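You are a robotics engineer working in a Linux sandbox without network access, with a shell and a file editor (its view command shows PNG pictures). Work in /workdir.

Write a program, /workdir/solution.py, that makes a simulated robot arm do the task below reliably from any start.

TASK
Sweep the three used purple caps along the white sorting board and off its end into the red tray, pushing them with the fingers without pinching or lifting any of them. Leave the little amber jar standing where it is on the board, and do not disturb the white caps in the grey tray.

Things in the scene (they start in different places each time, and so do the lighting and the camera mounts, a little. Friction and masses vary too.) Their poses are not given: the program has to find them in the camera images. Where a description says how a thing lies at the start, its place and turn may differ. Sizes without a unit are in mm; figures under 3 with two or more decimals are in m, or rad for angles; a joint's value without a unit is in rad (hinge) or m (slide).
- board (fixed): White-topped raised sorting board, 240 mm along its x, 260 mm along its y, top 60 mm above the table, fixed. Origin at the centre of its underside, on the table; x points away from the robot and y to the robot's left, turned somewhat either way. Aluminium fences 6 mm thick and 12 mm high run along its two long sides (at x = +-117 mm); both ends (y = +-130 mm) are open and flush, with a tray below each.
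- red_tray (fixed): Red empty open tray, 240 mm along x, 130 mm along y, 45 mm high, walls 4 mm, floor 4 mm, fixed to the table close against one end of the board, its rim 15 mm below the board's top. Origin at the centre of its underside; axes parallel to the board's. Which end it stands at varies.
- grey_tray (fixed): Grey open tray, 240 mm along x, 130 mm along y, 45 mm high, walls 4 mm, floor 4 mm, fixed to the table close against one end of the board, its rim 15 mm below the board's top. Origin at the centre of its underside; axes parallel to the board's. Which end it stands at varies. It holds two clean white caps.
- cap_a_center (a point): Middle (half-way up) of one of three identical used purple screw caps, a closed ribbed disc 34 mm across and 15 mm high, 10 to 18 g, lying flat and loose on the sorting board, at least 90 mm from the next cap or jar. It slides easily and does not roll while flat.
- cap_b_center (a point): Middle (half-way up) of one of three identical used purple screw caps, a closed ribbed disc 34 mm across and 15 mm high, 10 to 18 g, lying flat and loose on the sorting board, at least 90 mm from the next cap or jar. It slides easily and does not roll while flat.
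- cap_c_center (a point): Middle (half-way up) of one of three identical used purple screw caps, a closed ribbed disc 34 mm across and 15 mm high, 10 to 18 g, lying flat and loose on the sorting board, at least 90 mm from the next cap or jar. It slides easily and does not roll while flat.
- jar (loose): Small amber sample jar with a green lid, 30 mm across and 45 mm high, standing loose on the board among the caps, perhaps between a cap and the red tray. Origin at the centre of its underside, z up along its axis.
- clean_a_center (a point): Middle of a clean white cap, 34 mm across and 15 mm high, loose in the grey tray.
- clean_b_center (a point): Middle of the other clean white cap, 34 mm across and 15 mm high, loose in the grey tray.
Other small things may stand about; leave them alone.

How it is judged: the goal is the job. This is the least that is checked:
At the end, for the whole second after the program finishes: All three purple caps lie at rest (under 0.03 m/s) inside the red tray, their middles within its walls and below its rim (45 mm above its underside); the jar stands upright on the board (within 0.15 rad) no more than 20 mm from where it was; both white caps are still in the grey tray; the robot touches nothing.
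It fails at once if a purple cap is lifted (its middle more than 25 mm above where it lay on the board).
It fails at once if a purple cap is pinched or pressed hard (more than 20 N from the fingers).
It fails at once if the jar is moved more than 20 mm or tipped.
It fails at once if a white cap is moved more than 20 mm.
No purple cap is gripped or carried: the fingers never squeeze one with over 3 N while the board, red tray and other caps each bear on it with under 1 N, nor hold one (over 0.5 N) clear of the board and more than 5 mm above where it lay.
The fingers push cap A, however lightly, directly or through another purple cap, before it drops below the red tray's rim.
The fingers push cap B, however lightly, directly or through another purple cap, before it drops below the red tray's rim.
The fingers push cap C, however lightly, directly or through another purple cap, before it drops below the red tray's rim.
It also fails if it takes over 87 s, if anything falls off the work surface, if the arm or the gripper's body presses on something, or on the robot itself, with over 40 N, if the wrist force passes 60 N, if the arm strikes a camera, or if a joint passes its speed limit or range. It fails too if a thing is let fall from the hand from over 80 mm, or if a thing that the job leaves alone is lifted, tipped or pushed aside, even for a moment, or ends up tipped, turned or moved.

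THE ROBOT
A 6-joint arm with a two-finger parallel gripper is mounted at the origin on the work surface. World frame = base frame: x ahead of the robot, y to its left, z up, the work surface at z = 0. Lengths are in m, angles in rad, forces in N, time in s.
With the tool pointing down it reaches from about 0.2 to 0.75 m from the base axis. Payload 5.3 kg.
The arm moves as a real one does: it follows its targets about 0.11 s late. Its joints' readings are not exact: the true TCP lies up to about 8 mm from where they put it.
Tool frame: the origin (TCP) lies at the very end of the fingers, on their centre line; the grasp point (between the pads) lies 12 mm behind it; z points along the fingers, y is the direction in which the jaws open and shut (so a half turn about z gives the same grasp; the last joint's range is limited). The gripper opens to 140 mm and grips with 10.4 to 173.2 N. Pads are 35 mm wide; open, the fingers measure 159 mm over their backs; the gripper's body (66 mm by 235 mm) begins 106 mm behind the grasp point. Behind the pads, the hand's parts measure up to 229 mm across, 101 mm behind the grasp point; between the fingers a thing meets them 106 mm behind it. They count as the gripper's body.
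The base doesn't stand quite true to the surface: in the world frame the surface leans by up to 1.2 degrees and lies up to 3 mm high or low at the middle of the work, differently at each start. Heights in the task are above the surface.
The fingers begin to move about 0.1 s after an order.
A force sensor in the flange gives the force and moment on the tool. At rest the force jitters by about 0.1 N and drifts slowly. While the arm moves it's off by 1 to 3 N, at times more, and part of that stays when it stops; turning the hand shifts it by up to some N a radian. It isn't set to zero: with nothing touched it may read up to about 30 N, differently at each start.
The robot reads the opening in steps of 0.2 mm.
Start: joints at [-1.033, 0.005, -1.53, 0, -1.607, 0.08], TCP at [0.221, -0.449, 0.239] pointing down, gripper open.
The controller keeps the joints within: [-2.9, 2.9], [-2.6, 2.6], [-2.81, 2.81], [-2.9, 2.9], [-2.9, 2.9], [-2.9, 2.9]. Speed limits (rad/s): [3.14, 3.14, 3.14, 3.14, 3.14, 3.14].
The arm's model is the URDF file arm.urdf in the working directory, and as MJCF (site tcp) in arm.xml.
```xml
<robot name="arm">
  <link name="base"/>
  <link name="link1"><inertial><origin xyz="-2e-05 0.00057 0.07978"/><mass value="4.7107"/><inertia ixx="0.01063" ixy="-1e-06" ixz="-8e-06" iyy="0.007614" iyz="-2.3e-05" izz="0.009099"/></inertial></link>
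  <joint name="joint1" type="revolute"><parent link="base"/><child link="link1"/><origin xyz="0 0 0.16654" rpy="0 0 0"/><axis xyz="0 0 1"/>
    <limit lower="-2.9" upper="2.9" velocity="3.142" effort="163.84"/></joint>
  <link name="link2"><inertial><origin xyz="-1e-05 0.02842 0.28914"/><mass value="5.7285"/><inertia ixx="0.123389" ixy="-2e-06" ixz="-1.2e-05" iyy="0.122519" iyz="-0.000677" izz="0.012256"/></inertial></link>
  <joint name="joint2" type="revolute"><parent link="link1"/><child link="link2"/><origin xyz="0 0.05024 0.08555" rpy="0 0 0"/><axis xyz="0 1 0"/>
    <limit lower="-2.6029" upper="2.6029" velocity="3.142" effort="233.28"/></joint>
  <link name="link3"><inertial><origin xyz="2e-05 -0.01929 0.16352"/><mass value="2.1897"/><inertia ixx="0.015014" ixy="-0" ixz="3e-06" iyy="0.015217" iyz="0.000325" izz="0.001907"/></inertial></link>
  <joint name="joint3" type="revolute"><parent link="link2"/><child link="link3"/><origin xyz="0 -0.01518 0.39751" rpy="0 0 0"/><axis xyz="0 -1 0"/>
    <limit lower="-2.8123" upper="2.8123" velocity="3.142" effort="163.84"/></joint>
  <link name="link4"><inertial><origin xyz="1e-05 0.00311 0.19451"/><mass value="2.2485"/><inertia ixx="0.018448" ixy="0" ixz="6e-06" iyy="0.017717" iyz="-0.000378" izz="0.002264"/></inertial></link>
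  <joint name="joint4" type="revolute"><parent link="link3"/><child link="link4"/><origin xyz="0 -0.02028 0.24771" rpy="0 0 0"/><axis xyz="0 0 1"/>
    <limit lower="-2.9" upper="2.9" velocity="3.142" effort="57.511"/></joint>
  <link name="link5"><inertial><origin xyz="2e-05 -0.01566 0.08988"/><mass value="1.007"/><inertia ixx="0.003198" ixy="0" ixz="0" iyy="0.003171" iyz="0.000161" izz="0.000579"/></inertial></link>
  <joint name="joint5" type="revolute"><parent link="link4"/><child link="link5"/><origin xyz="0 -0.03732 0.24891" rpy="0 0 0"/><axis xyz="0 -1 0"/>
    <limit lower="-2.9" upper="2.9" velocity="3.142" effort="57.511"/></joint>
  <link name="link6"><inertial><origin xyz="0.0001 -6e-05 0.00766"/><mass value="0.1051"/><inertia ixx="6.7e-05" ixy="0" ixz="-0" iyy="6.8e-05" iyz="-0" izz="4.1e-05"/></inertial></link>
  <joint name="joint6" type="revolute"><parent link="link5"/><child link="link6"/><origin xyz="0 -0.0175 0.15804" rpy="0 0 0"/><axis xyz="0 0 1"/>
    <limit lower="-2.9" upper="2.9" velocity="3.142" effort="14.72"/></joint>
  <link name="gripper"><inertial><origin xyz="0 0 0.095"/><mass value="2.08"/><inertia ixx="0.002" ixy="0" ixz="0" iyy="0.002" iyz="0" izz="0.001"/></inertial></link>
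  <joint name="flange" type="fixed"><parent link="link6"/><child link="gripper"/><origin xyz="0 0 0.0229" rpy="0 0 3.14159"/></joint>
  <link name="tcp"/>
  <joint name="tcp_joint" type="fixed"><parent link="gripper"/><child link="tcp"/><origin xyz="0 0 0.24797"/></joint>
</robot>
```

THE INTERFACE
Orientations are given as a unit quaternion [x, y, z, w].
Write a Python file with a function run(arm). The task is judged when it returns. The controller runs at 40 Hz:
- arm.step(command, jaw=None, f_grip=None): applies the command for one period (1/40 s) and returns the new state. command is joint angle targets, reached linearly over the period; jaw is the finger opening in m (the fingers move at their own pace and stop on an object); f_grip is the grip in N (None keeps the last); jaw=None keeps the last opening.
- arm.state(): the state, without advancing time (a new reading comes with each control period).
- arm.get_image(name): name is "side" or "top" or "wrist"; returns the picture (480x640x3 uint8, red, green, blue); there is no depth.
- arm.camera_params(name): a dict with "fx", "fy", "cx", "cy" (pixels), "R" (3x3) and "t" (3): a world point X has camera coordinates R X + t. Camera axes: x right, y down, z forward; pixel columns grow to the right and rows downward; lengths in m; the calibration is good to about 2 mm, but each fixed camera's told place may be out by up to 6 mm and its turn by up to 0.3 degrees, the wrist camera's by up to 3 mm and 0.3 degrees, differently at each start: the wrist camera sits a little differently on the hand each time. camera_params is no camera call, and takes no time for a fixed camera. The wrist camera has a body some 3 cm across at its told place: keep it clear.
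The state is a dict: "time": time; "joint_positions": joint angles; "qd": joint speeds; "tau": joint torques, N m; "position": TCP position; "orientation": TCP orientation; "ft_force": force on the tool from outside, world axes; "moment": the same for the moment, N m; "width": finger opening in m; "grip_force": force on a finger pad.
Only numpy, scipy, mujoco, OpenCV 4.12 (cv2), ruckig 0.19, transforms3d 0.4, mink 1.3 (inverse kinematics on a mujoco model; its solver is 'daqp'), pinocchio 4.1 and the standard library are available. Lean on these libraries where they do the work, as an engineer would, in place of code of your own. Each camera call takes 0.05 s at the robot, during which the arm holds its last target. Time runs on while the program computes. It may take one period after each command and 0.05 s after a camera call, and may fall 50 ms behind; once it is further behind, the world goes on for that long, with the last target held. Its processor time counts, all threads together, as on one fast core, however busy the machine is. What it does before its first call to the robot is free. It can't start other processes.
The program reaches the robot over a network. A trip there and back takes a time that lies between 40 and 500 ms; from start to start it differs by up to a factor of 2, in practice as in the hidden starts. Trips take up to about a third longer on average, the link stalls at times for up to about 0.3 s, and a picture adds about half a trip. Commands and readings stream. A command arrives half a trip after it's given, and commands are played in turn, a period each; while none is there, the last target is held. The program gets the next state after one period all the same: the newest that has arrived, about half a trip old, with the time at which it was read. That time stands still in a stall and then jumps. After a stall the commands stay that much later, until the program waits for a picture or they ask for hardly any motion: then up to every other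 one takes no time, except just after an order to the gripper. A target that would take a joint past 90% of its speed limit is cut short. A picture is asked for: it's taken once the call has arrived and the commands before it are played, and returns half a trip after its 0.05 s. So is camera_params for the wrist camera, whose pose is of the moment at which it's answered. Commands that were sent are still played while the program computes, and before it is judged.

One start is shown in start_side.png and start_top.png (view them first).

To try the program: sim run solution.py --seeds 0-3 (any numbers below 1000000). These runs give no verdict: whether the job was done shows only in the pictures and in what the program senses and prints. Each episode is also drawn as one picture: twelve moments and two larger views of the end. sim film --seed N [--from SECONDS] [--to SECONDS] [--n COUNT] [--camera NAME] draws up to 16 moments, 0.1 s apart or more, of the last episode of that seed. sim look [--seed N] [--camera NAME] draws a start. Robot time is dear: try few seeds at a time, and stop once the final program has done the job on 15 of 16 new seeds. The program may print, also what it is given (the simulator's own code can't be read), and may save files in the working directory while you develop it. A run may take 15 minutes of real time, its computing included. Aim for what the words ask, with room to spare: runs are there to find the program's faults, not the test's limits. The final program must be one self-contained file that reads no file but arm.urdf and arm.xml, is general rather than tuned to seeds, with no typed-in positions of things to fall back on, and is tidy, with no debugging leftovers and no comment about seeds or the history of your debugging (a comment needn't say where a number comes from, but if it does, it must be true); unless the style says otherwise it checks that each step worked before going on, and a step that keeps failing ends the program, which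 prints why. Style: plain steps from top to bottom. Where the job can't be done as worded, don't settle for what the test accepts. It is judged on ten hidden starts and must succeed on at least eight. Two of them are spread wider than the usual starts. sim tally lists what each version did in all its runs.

View /workdir/start_side.png

View /workdir/start_top.png

```bash
cd /workdir; ls -la; cat arm.xml; sim --help; sim run --help; sim look --help; nproc
```

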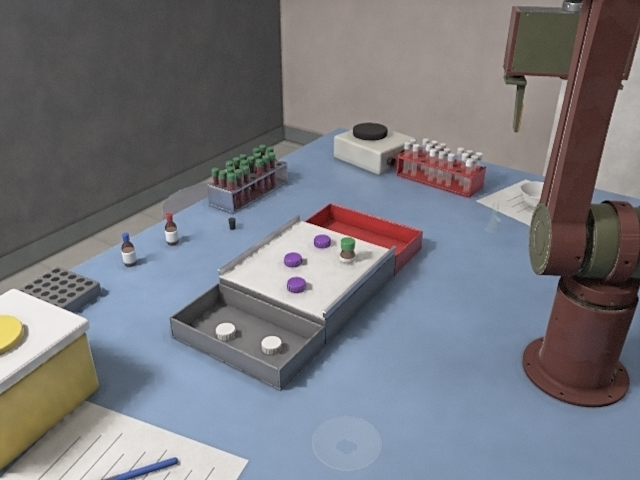

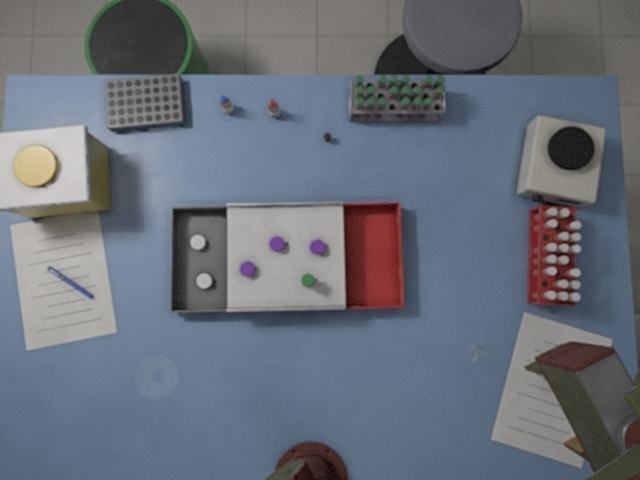

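```text
total 812
drwxr-xr-x  3 agent agent   4096 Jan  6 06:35 .
drwxr-xr-x 23 root  root    4096 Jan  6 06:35 ..
-rw-r--r--  1 agent agent   3051 Jan  1  1970 arm.urdf
-rw-r--r--  1 agent agent   2087 Jan  1  1970 arm.xml
drwxr-xr-x  2 agent agent   4096 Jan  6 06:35 pics
-rw-r--r--  1 agent agent 394630 Jan  1  1970 start_side.png
-rw-r--r--  1 agent agent 410152 Jan  1  1970 start_top.png
<mujoco model="arm">
  <compiler angle="radian" eulerseq="XYZ"/>
  <worldbody>
    <body name="link1" pos="0 0 0.16654" euler="0 0 0">
      <joint name="joint1" axis="0 0 1" range="-2.9 2.9" armature="1.57"/>
      <inertial pos="-2e-05 0.00057 0.07978" mass="4.7107" fullinertia="0.01063 0.007614 0.009099 -1e-06 -8e-06 -2.3e-05"/>
      <body name="link2" pos="0 0.05024 0.08555" euler="0 0 0">
        <joint name="joint2" axis="0 1 0" range="-2.6029 2.6029" armature="2.55"/>
        <inertial pos="-1e-05 0.02842 0.28914" mass="5.7285" fullinertia="0.123389 0.122519 0.012256 -2e-06 -1.2e-05 -0.000677"/>
        <body name="link3" pos="0 -0.01518 0.39751" euler="0 0 0">
          <joint name="joint3" axis="0 -1 0" range="-2.8123 2.8123" armature="1.23"/>
          <inertial pos="2e-05 -0.01929 0.16352" mass="2.1897" fullinertia="0.015014 0.015217 0.001907 -0 3e-06 0.000325"/>
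          <body name="link4" pos="0 -0.02028 0.24771" euler="0 0 0">
            <joint name="joint4" axis="0 0 1" range="-2.9 2.9" armature="0.925"/>
            <inertial pos="1e-05 0.00311 0.19451" mass="2.2485" fullinertia="0.018448 0.017717 0.002264 0 6e-06 -0.000378"/>
            <body name="link5" pos="0 -0.03732 0.24891" euler="0 0 0">
              <joint name="joint5" axis="0 -1 0" range="-2.9 2.9" armature="0.309"/>
              <inertial pos="2e-05 -0.01566 0.08988" mass="1.007" fullinertia="0.003198 0.003171 0.000579 0 0 0.000161"/>
              <body name="link6" pos="0 -0.0175 0.15804" euler="0 0 0">
                <joint name="joint6" axis="0 0 1" range="-2.9 2.9" armature="0.0973"/>
                <inertial pos="0.0001 -6e-05 0.00766" mass="0.1051" fullinertia="6.7e-05 6.8e-05 4.1e-05 0 -0 -0"/>
                <body name="gripper" pos="0 0 0.0229" euler="0 0 3.14159">
                  <inertial pos="0 0 0.095" mass="2.08" diaginertia="0.002 0.002 0.001"/>
                  <site name="tcp" pos="0 0 0.24797"/>
                </body>
              </body>
            </body>
          </body>
        </body>
      </body>
    </body>
  </worldbody>
</mujoco>usage: sim [-h] {run,look,film,tally} ...

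positional arguments:
  {run,look,film,tally}

options:
  -h, --help            show this help message and exit
usage: sim run [-h] [--seeds SEEDS] [--film] program

positional arguments:
  program

options:
  -h, --help     show this help message and exit
  --seeds SEEDS
  --film
usage: sim look [-h] [--seed SEED] [--camera CAMERA]

options:
  -h, --help       show this help message and exit
  --seed SEED
  --camera CAMERA
4
```

```bash
cd /workdir; cat > probe.py <<'E'
import numpy as np, cv2, pickle, time
def run(arm):
    s=arm.state(); print(s)
    d={}
    for n in ["top","side","wrist"]:
        d[n]=(arm.get_image(n),arm.camera_params(n)); print(n,d[n][1], arm.state()["time"])
    d['s']=arm.state()
    pickle.dump(d,open("data/p_%d.pkl"%(int(d['top'][0].sum())%100000),"wb"))
E
mkdir -p data; sim run probe.py --seeds 0-1; sim look --seed 2; sim look --seed 3 --camera top; ls pics data; sim film --help
```

```text
seed 0: ran (3.32 s)
  peaks (forces smoothed over 0.04 s; joint_speed as a share of its limit): {'wrist_N': 0.06, 'joint_speed': 0.0}
  printed:
    {'time': 0.0, 'joint_positions': array([-1.03282496e+00,  5.58280620e-03, -1.53018679e+00,  1.81157724e-04,
           -1.60669714e+00,  8.01261343e-02]), 'qd': array([ 0.00026755, -0.00022751, -0.00039141, -0.00035554, -0.00091719,
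           -0.00016145]), 'tau': array([-1.34137522e-01, -2.80234469e+01,  3.43170303e+01, -2.31071168e+00,
           -4.64190479e-02,  2.43887398e-02]), 'position': array([ 0.22093703, -0.4482714 ,  0.23806547]), 'orientation': array([ 8.49123597e-01, -5.28194016e-01, -3.46876901e-04, -2.80843088e-04]), 'ft_force': array([ 2.85231563,  4.65306816, -7.7410011 ]), 'moment': array([ 0.14381581, -0.02700667,  0.03725261]), 'grip_force': 0.0, 'width': 0.140293}
    top {'fx': 518.337075949448, 'fy': 518.337075949448, 'cx': 318.05027067676565, 'cy': 238.73119043534277, 'R': array([[-0.00733983, -0.99993161, -0.0091049 ],
           [-0.99343242,  0.00833121, -0.11411664],
           [ 0.11418469,  0.0082075 , -0.99342564]]), 't': array([-0.00505983,  0.54070604,  1.15151867])} 0.375
    side {'fx': 611.0562139132883, 'fy': 611.0562139132883, 'cx': 319.2612977828532, 'cy': 240.85812317043772, 'R': array([[-0.81811688, -0.5749708 ,  0.00966153],
           [-0.30219507,  0.41557302, -0.85789114],
           [ 0.48924728, -0.70477489, -0.51374065]]), 't': array([0.43360554, 0.22293087, 0.98938728])} 0.9083
    wrist {'fx': 470.48603743066826, 'fy': 470.48603743066826, 'cx': 323.3283522837264, 'cy': 234.1451679261943, 'R': array([[-8.97045914e-01, -4.41937025e-01,  5.41663722e-04],
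           [-4.22307704e-01,  8.57562164e-01,  2.93672160e-01],
           [-1.30249111e-01,  2.63208662e-01, -9.55906046e-01]]), 't': array([-0.01588911,  0.43915117,  0.60139641])} 1.8417
seed 1: ran (2.97 s)
  peaks (forces smoothed over 0.04 s; joint_speed as a share of its limit): {'wrist_N': 0.04, 'joint_speed': 0.0}
  printed:
    {'time': 0.0, 'joint_positions': array([-1.03280124e+00,  5.61481892e-03, -1.53023964e+00,  1.33360635e-04,
           -1.60668625e+00,  8.02171317e-02]), 'qd': array([-0.00017634,  0.00010877, -0.00032055,  0.00012765,  0.00033759,
            0.00032148]), 'tau': array([ 4.74069157e-01, -3.21872657e+01,  2.83582354e+01, -2.12332722e+00,
            6.19468009e-03,  5.70160961e-02]), 'position': array([ 0.22092104, -0.44826152,  0.23802592]), 'orientation': array([ 8.49105366e-01, -5.28223294e-01, -3.90719481e-04, -2.76559065e-04]), 'ft_force': array([ 0.46386415, -5.02703013, -2.01207095]), 'moment': array([ 0.01098894,  0.00585503, -0.00366657]), 'grip_force': 0.0, 'width': 0.140293}
    top {'fx': 518.337075949448, 'fy': 518.337075949448, 'cx': 318.05027067676565, 'cy': 238.73119043534277, 'R': array([[-2.00880540e-02, -9.99796679e-01, -1.75261879e-03],
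           [-9.94022704e-01,  2.01601297e-02, -1.07296002e-01],
           [ 1.07309520e-01, -4.13225019e-04, -9.94225576e-01]]), 't': array([0.01666582, 0.53700107, 1.17528066])} 0.3167
    side {'fx': 611.0562139132883, 'fy': 611.0562139132883, 'cx': 319.2612977828532, 'cy': 240.85812317043772, 'R': array([[-0.83199632, -0.55476343, -0.00443379],
           [-0.28514524,  0.43446959, -0.85435846],
           [ 0.47589317, -0.70955882, -0.51966525]]), 't': array([0.44708891, 0.20768754, 1.01323647])} 0.75
    wrist {'fx': 470.48603743066826, 'fy': 470.48603743066826, 'cx': 323.3283522837264, 'cy': 234.1451679261943, 'R': array([[-8.97050775e-01, -4.41927141e-01,  5.55514187e-04],
           [-4.22294215e-01,  8.57567818e-01,  2.93675046e-01],
           [-1.30259365e-01,  2.63206838e-01, -9.55905151e-01]]), 't': array([-0.01589814,  0.43914985,  0.60139451])} 1.525
2 run
picture: /workdir/pics/look_1.png
picture: /workdir/pics/look_2.png
data:
p_56920.pkl
p_6163.pkl

pics:
look_1.png
look_2.png
usage: sim film [-h] [--seed SEED] [--from START] [--to STOP] [--n N]
                [--camera CAMERA]

options:
  -h, --help       show this help message and exit
  --seed SEED
  --from START
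  --to STOP
  --n N
  --camera CAMERA
```

```bash
cd /workdir; for s in 4 5 6 7 8 9 10 11; do sim look --seed $s --camera top; done; ls pics; python3 -c "
import cv2,numpy as np
ims=[cv2.imread('pics/look_%d.png'%i) for i in range(2,11)]
print([i.shape for i in ims])
cv2.imwrite('m.png',np.vstack([np.hstack(ims[i:i+3]) for i in (0,3,6)]))
"
```

View /workdir/pics/look_1.png

View /workdir/m.png

```text
picture: /workdir/pics/look_3.png
picture: /workdir/pics/look_4.png
picture: /workdir/pics/look_5.png
picture: /workdir/pics/look_6.png
picture: /workdir/pics/look_7.png
picture: /workdir/pics/look_8.png
picture: /workdir/pics/look_9.png
picture: /workdir/pics/look_10.png
look_1.png
look_10.png
look_2.png
look_3.png
look_4.png
look_5.png
look_6.png
look_7.png
look_8.png
look_9.png
[(480, 640, 3), (480, 640, 3), (480, 640, 3), (480, 640, 3), (480, 640, 3), (480, 640, 3), (480, 640, 3), (480, 640, 3), (480, 640, 3)]
```

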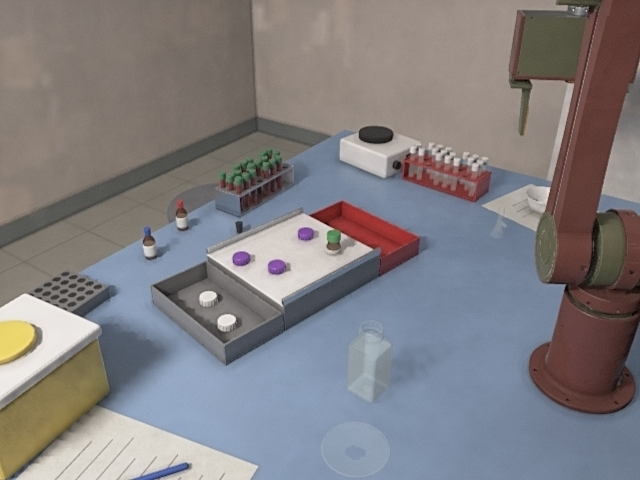

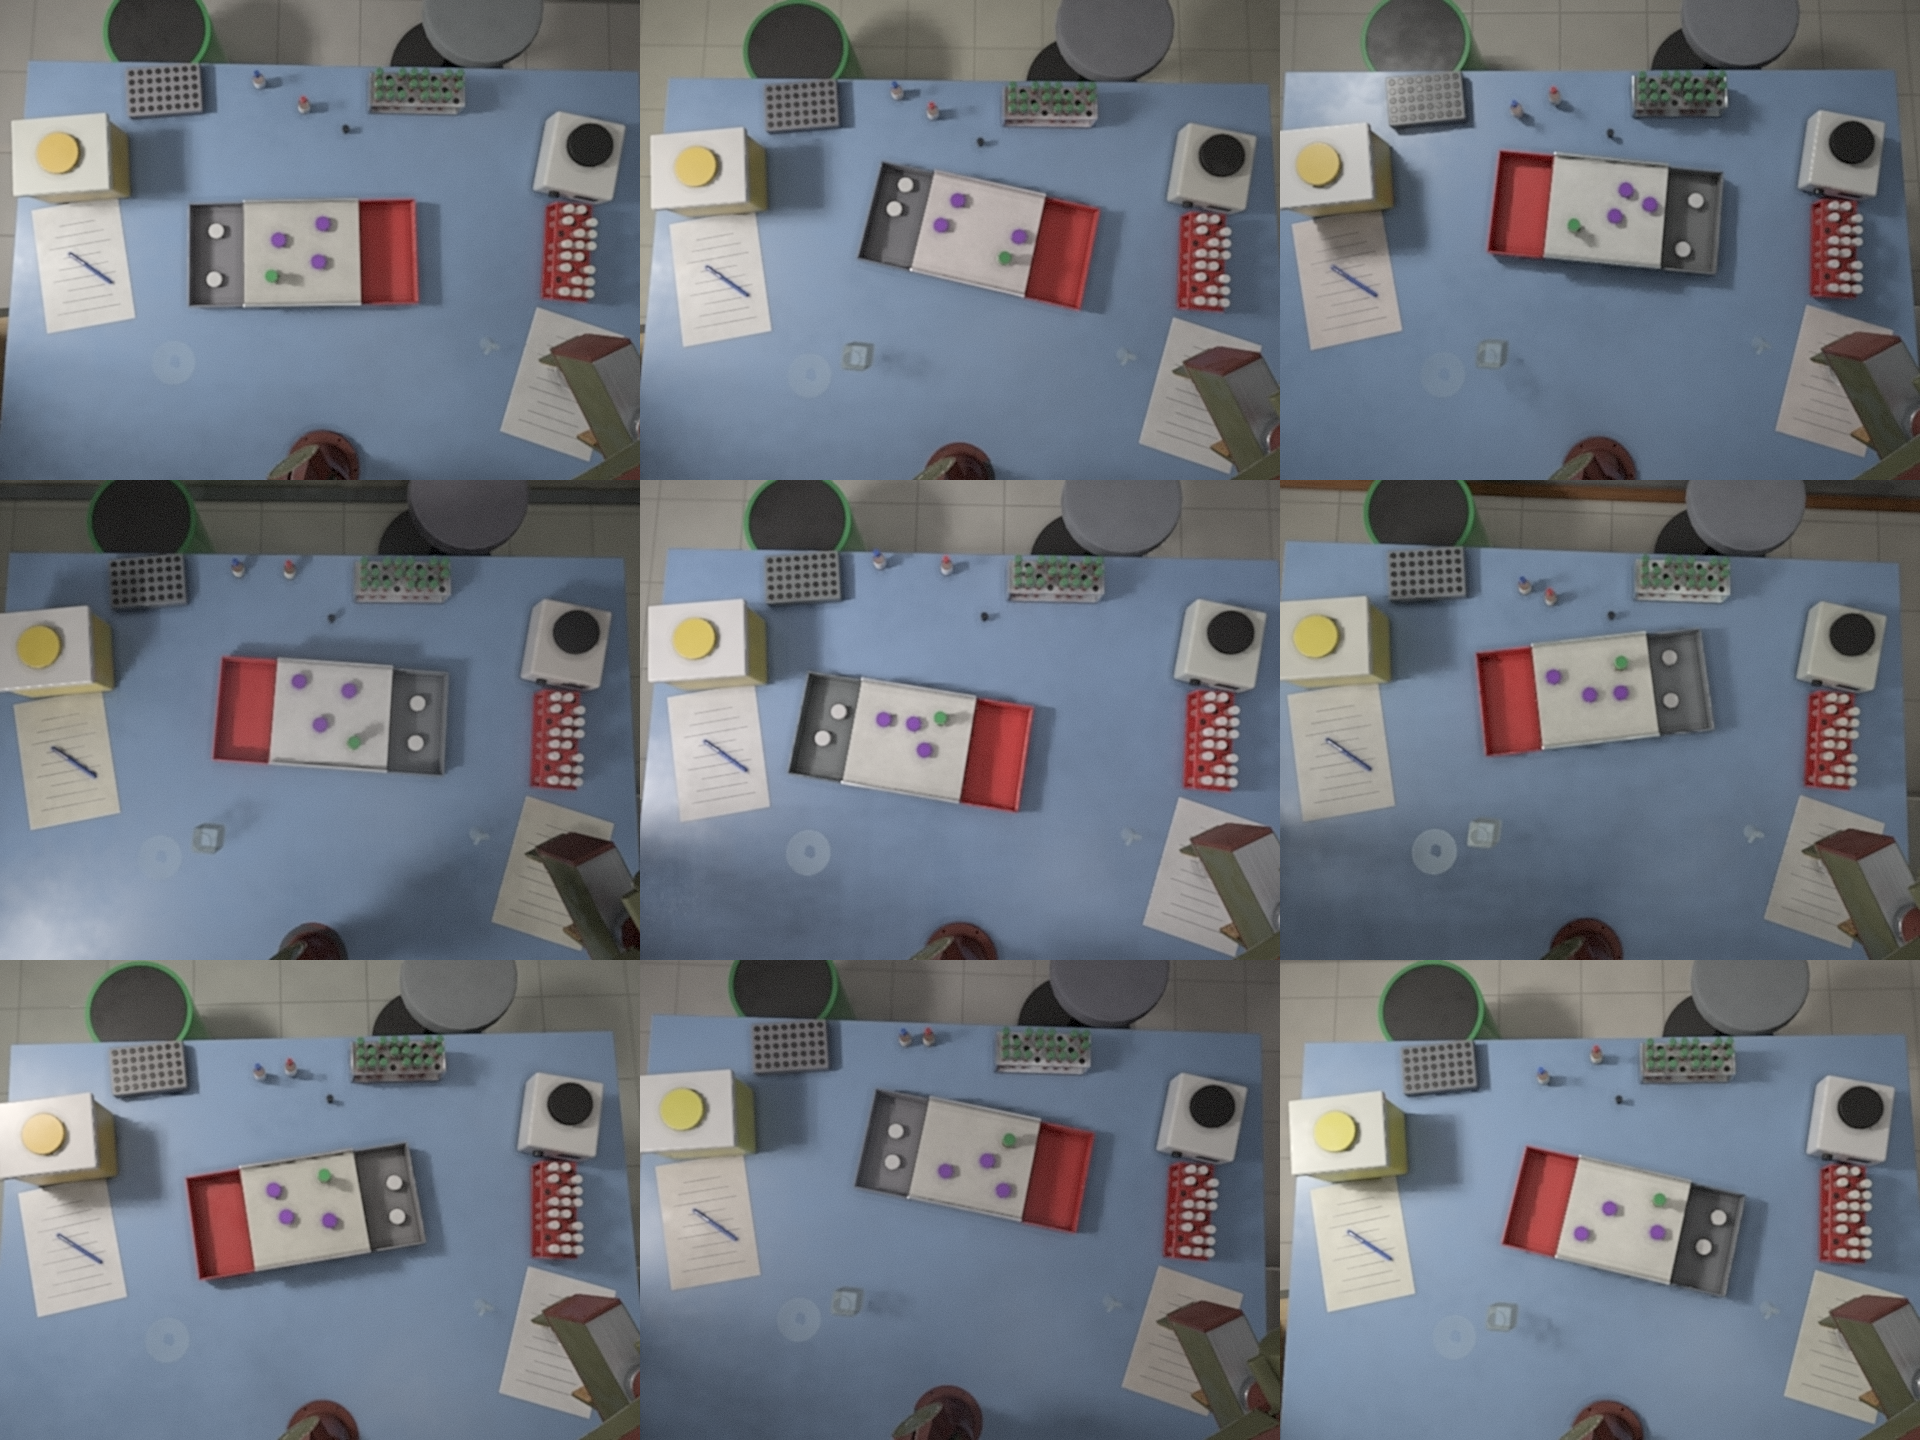

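```bash
cd /workdir; cat > probe.py <<'E'
import numpy as np, cv2, pickle, mujoco
from scipy.spatial.transform import Rotation as Rot
m=mujoco.MjModel.from_xml_path("arm.xml"); d=mujoco.MjData(m)
def fk(q):
    d.qpos[:]=q; mujoco.mj_kinematics(m,d); mujoco.mj_comPos(m,d)
    return d.site_xpos[0].copy(), d.site_xmat[0].reshape(3,3).copy()
def ik(p,R,q):
    q=q.copy(); J=np.zeros((6,6))
    for i in range(30):
        p0,R0=fk(q); e=np.r_[p-p0,Rot.from_matrix(R@R0.T).as_rotvec()]
        if abs(e).max()<1e-6: break
        mujoco.mj_jacSite(m,d,J[:3],J[3:],0); dq=np.linalg.solve(J,e); q+=dq*min(1,.3/abs(dq).max())
    return q
def down(y): return Rot.from_euler('z',y).as_matrix()@np.diag([1,-1,-1.])
def run(arm):
    q=np.array(arm.state()['joint_positions']); out=[]
    def snap():
        for i in range(15): arm.step(q)
        D={n:(arm.get_image(n),arm.camera_params(n)) for n in ["top","side","wrist"]}; D['s']=arm.step(q); out.append(D)
    snap()
    for p,y,jaw in [((.45,0,.25),0,0.),((.45,0,.15),0,0.02),((.45,0,.15),-np.pi/2,0.0),((.45,0,.15),np.pi/2,0.02)]:
        q1=ik(np.array(p),down(y),q); print(q1); n=int(40*max(1,abs(q1-q).max()*1.2)); q0=q
        for s in np.linspace(0,1,n): arm.step(q0+(q1-q0)*(3*s*s-2*s**3),jaw=jaw)
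        q=q1; snap()
    pickle.dump(out,open("data/g.pkl","wb"))
E
sim run probe.py --seeds 0; python3 -c "
import cv2,numpy as np,pickle
from scipy.spatial.transform import Rotation as Rot
o=pickle.load(open('data/g.pkl','rb'))
cv2.imwrite('m.png',np.vstack([np.hstack([D[n][0] for n in ['top','side','wrist']]) for D in o[1:]])[...,::-1])
for D in o:
  c=D['wrist'][1];s=D['s'];R=Rot.from_quat(s['orientation']).as_matrix();print(R.T@(-c['R'].T@c['t']-s['position']),(c['R']@R).round(4),s['width'],s['ft_force'],s['time'])
"
```

View /workdir/m.png

```text
seed 0: ran (21.62 s)
  peaks (forces smoothed over 0.04 s; joint_speed as a share of its limit): {'wrist_N': 3.46, 'joint_speed': 0.41}
  printed:
    [ 8.90967087e-02 -1.19435417e-01 -1.62546576e+00  1.12969972e-09
     -1.63556231e+00  8.90993626e-02]
    [ 8.90956049e-02 -1.10127485e-01 -1.81885404e+00  5.17982921e-18
     -1.43286610e+00  8.90982585e-02]
    [ 8.90956049e-02 -1.10127439e-01 -1.81885400e+00  7.21881684e-18
     -1.43286609e+00  1.65989459e+00]
    [ 8.90956049e-02 -1.10127439e-01 -1.81885400e+00  3.09083910e-18
     -1.43286609e+00 -1.48169807e+00]
seed 0 drawn, picture: /workdir/pics/film_3_0.png
1 run
[ 0.09646553  0.01571191 -0.20802939] [[-0.000e+00  1.000e+00 -6.000e-04]
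 [-9.562e-01 -2.000e-04 -2.927e-01]
 [-2.927e-01  6.000e-04  9.562e-01]] 0.140293 [ 2.98756552  4.87509789 -7.88162636] 2.275
[ 0.09645616  0.01573454 -0.20800249] [[-1.000e-04  1.000e+00 -6.000e-04]
 [-9.562e-01 -3.000e-04 -2.927e-01]
 [-2.927e-01  5.000e-04  9.562e-01]] 0.000478 [-6.5851261   0.91192958 -8.28688028] 6.0417
[ 0.096464    0.01569289 -0.20800091] [[ 0.000e+00  1.000e+00 -7.000e-04]
 [-9.562e-01 -2.000e-04 -2.927e-01]
 [-2.927e-01  6.000e-04  9.562e-01]] 0.020076 [-5.62121738  2.23692208 -7.78267671] 9.5583
[ 0.09647525  0.01572109 -0.20797561] [[-1.000e-04  1.000e+00 -7.000e-04]
 [-9.562e-01 -3.000e-04 -2.927e-01]
 [-2.927e-01  6.000e-04  9.562e-01]] 0.000478 [ 6.93499341  2.92664303 -8.44605188] 13.8167
[ 0.0964538   0.01573218 -0.20797222] [[-1.000e-04  1.000e+00 -6.000e-04]
 [-9.562e-01 -3.000e-04 -2.928e-01]
 [-2.928e-01  6.000e-04  9.562e-01]] 0.020076 [ -4.28120633 -11.79306295  -7.1852198 ] 19.975
```

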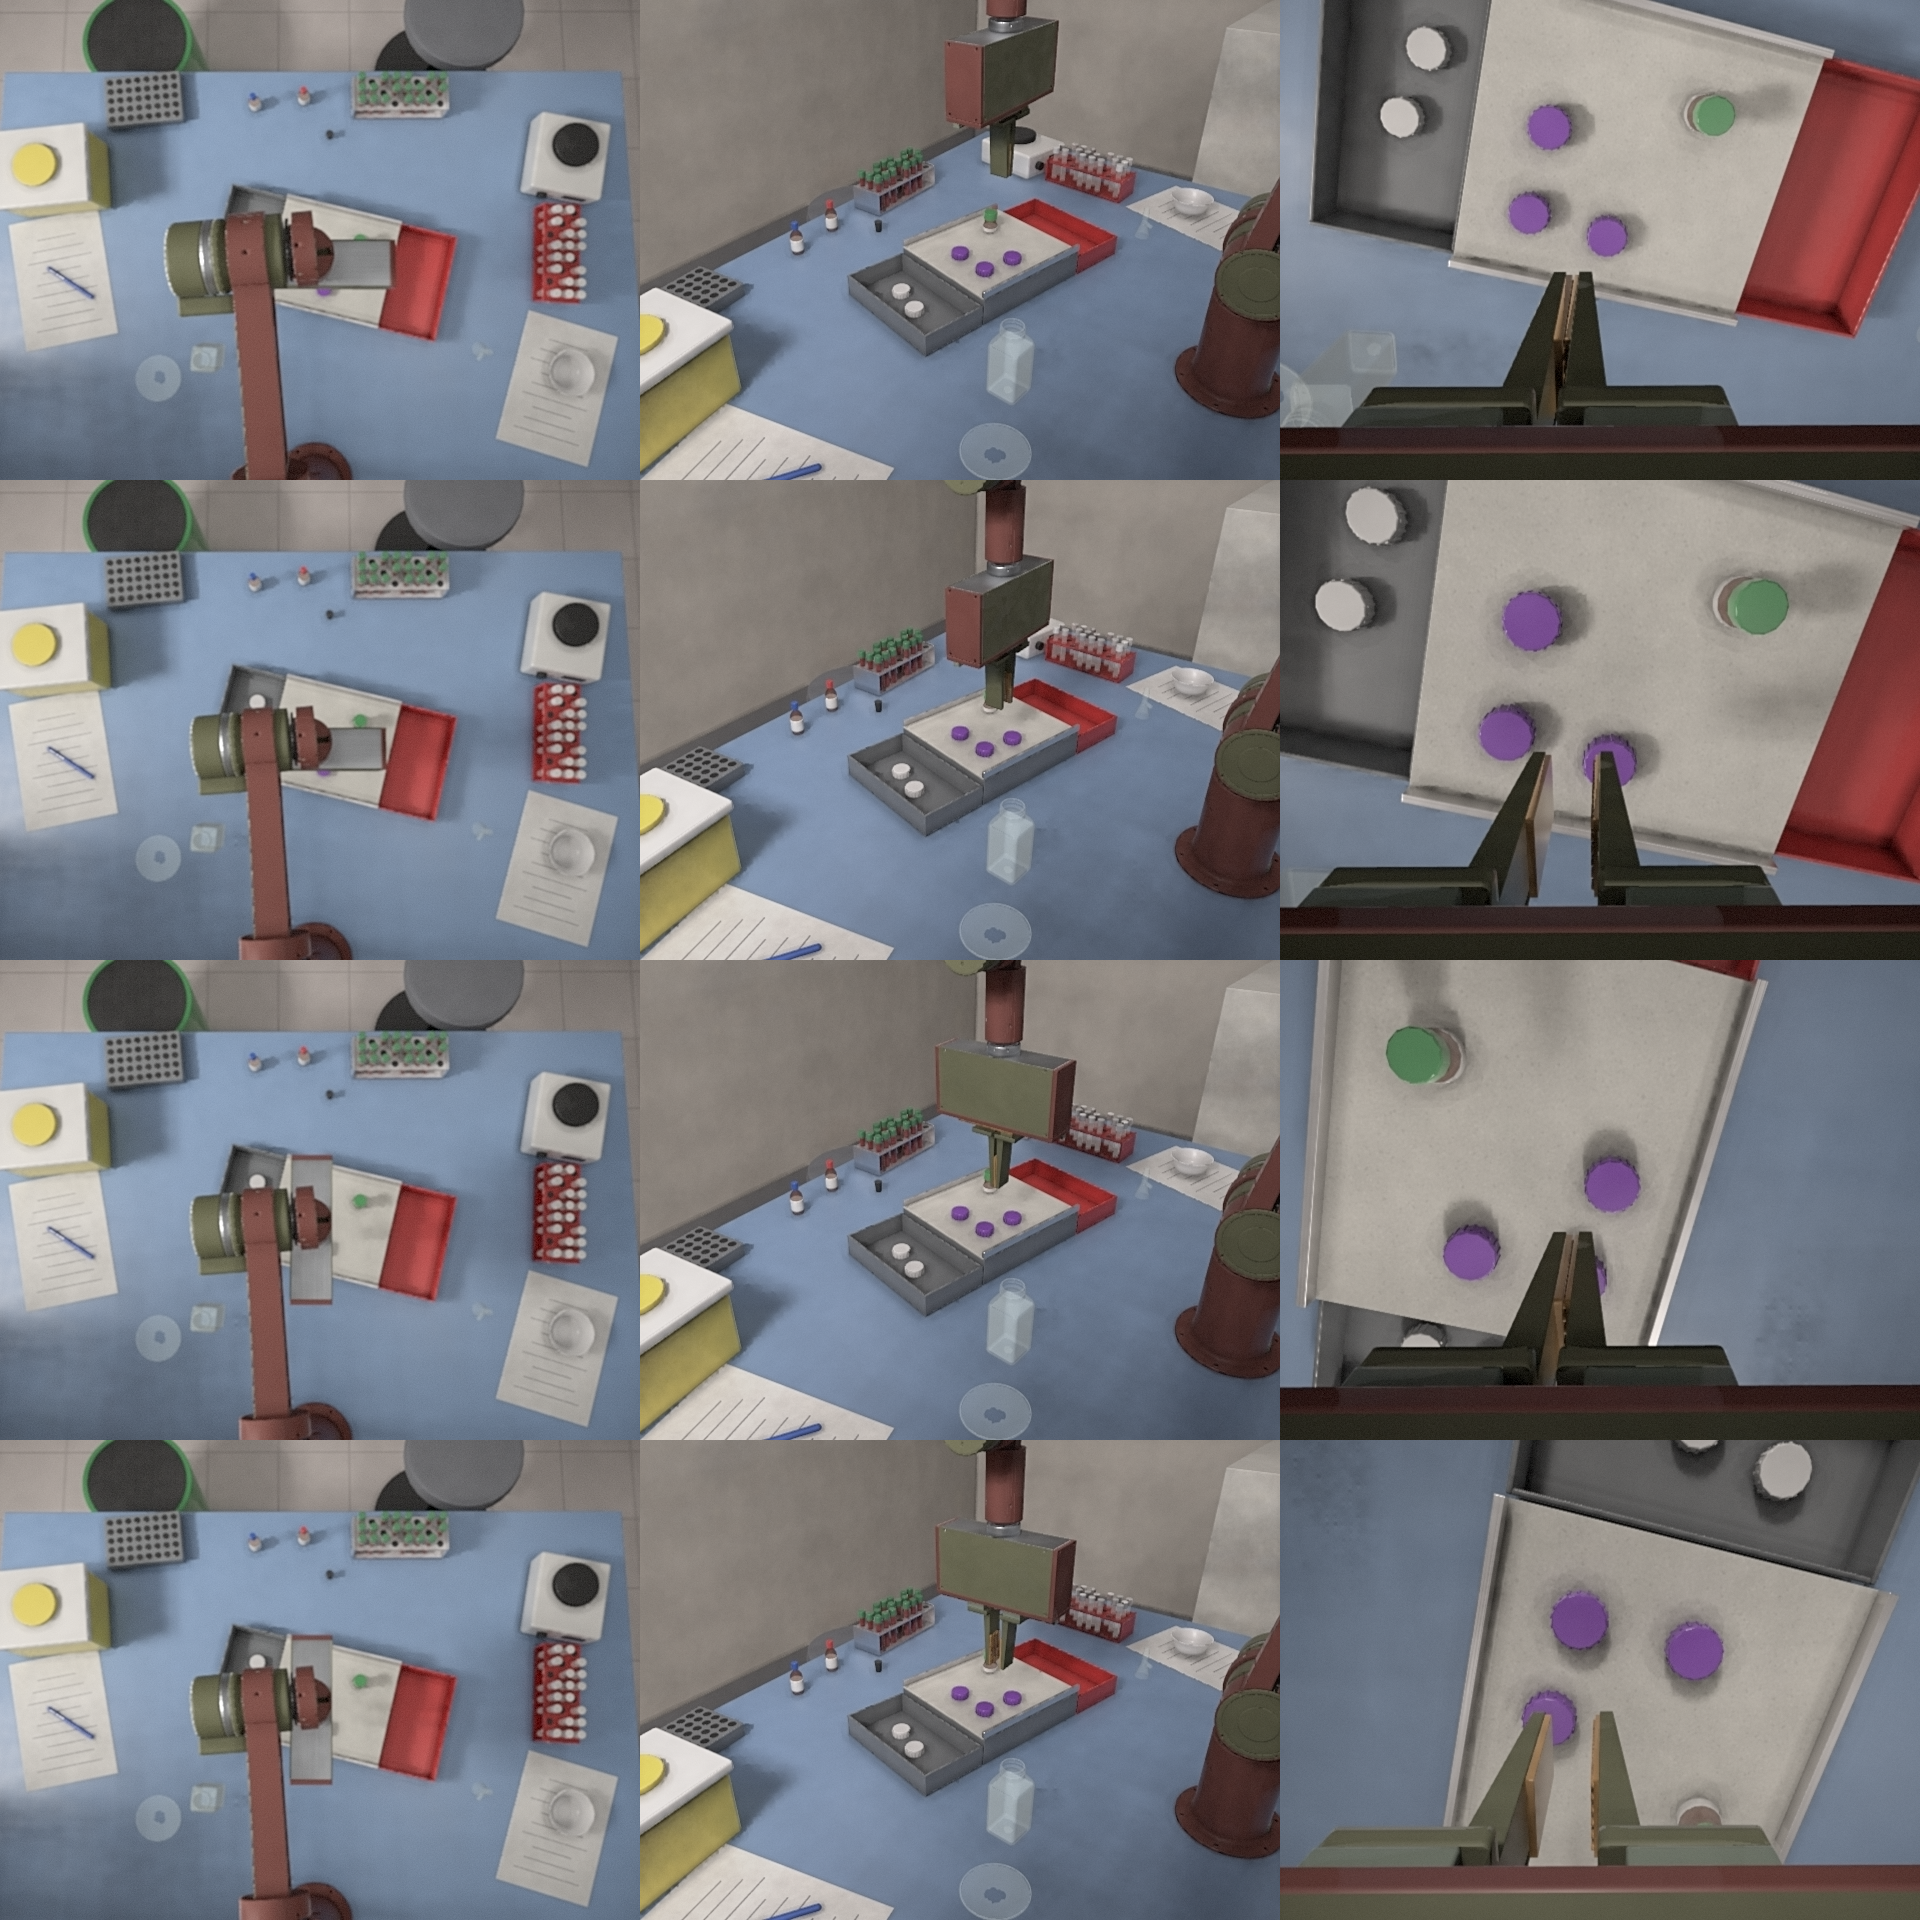

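```bash
cd /workdir; python3 - <<'E'
import re
s=open('probe.py').read()
s=s[:s.index('def run')]+'''
def run(arm):
    q=np.array(arm.state()['joint_positions']); log=[]
    def go(p,T):
        nonlocal q
        q1=ik(np.array(p),down(0),q); q0=q
        for s in np.linspace(0,1,int(T*40)): arm.step(q0+(q1-q0)*(3*s*s-2*s**3),jaw=.022)
        q=q1
        for i in range(25): s=arm.step(q)
        print(p,s['position']-p)
        return s
    go((.47,-.04,.2),2); s=go((.47,-.04,.078),1.2); f0=s['ft_force'].copy(); z=.078
    while z>.045:
        z-=.005/40; q=ik(np.array([.47,-.04,z]),down(0),q); s=arm.step(q); log.append((s['time'],z,s['position'][2],*(s['ft_force']-f0)))
        if s['ft_force'][2]-f0[2]>3: break
    for i in range(25):
        s=arm.step(q); log.append((s['time'],z,s['position'][2],*(s['ft_force']-f0)))
    im=arm.get_image('wrist'); cv2.imwrite('w.png',im[...,::-1])
    go((.47,-.04,z+.005),.4)
    np.set_printoptions(suppress=True,precision=4,linewidth=150)
    L=np.array(log); print(L[:-45:8]); print(L[-45::2])
'''
open('probe2.py','w').write(s)
import pickle,cv2,numpy as np
o=pickle.load(open('data/g.pkl','rb'))
a=cv2.resize(o[4]['wrist'][0][250:430,200:400],None,fx=4,fy=4,interpolation=cv2.INTER_CUBIC)
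b=cv2.resize(o[3]['side'][0][140:260,310:410],None,fx=6,fy=6,interpolation=cv2.INTER_CUBIC)
c=cv2.resize(o[2]['side'][0][140:260,310:410],None,fx=6,fy=6,interpolation=cv2.INTER_CUBIC)
cv2.imwrite('m.png',np.hstack([a,b,c])[...,::-1])
E
sim run probe2.py --seeds 0
```

View /workdir/m.png

View /workdir/w.png

```text
seed 0: ran (11.12 s)
  peaks (forces smoothed over 0.04 s; joint_speed as a share of its limit): {'wrist_N': 28.31, 'joint_speed': 0.25}
  printed:
    (0.47, -0.04, 0.2) [ 6.62082872e-05 -2.47248031e-05  3.58517875e-05]
    (0.47, -0.04, 0.078) [ 1.33299948e-04 -2.58799366e-05  1.09993500e-04]
    (0.47, -0.04, 0.06799999999999999) [ 4.62990530e-05  3.38755520e-04 -2.50055225e-03]
    [[ 4.3083  0.0779  0.0781  0.0359 -0.0246 -0.1762]
     [ 4.5167  0.0769  0.0781 -0.3111 -0.6518 -0.0479]
     [ 4.7083  0.0759  0.0781 -0.5839 -0.0464  0.3272]
     [ 4.9083  0.0749  0.0772 -0.2001 -0.0817 -0.1763]
     [ 5.0833  0.0739  0.0762 -0.7129 -0.261   0.1775]
     [ 5.3083  0.0729  0.0753 -0.5434 -0.5126 -0.0388]
     [ 5.5167  0.0719  0.0743 -0.8458 -0.8103  0.4098]
     [ 5.7     0.0709  0.0734 -0.828  -0.56    0.0102]
     [ 5.9083  0.0699  0.0723 -0.3937 -0.2083  0.2425]
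     [ 6.0917  0.0689  0.0714 -0.318   0.2678 -0.4018]
     [ 6.3167  0.0679  0.0703 -0.434   0.0215  0.0619]
     [ 6.5083  0.0669  0.0694 -0.9474 -0.2314  0.5126]
     [ 6.7083  0.0659  0.0683 -0.4964  0.5566  0.2446]]
    [[ 6.8167  0.0654  0.0678 -1.0275  0.2969 -0.0611]
     [ 6.8667  0.0651  0.0676 -1.214   0.6948  0.0557]
     [ 6.9083  0.0649  0.0673 -1.2523  0.7144  0.535 ]
     [ 6.95    0.0646  0.0671 -1.227   0.3662  0.7341]
     [ 7.      0.0644  0.0669 -1.2462  0.5552  0.1822]
     [ 7.05    0.0641  0.0667 -1.0631 -0.2601  0.2827]
     [ 7.1083  0.0639  0.0663 -1.4079  0.4885  0.3001]
     [ 7.1667  0.0636  0.066  -0.9116  0.5163  0.9354]
     [ 7.2167  0.0634  0.0658 -0.8677  0.6601  0.2583]
     [ 7.25    0.0631  0.0657 -1.2175  0.4342  2.7488]
     [ 7.3     0.063   0.0657 -1.9204  0.5084  5.1767]
     [ 7.3333  0.063   0.0656 -2.7676  0.5943  6.9398]
     [ 7.4083  0.063   0.0656 -4.0695  0.521  10.8836]
     [ 7.4583  0.063   0.0656 -4.7791  0.6851 13.2231]
     [ 7.5     0.063   0.0655 -5.1509  0.5873 15.2045]
     [ 7.55    0.063   0.0655 -6.0327  1.0151 17.7129]
     [ 7.6     0.063   0.0655 -6.761   1.0524 19.9773]
     [ 7.6583  0.063   0.0655 -7.6016  1.474  22.6897]
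     [ 7.7083  0.063   0.0655 -8.5431  1.4452 25.1451]
     [ 7.7583  0.063   0.0655 -8.8206  1.6852 26.1608]
     [ 7.8167  0.063   0.0655 -9.0404  1.7673 26.5735]
     [ 7.8667  0.063   0.0655 -9.1432  1.5163 26.5813]
     [ 7.9167  0.063   0.0655 -9.2069  1.8766 26.6231]]
seed 0 drawn, picture: /workdir/pics/film_4_0.png
1 run
```

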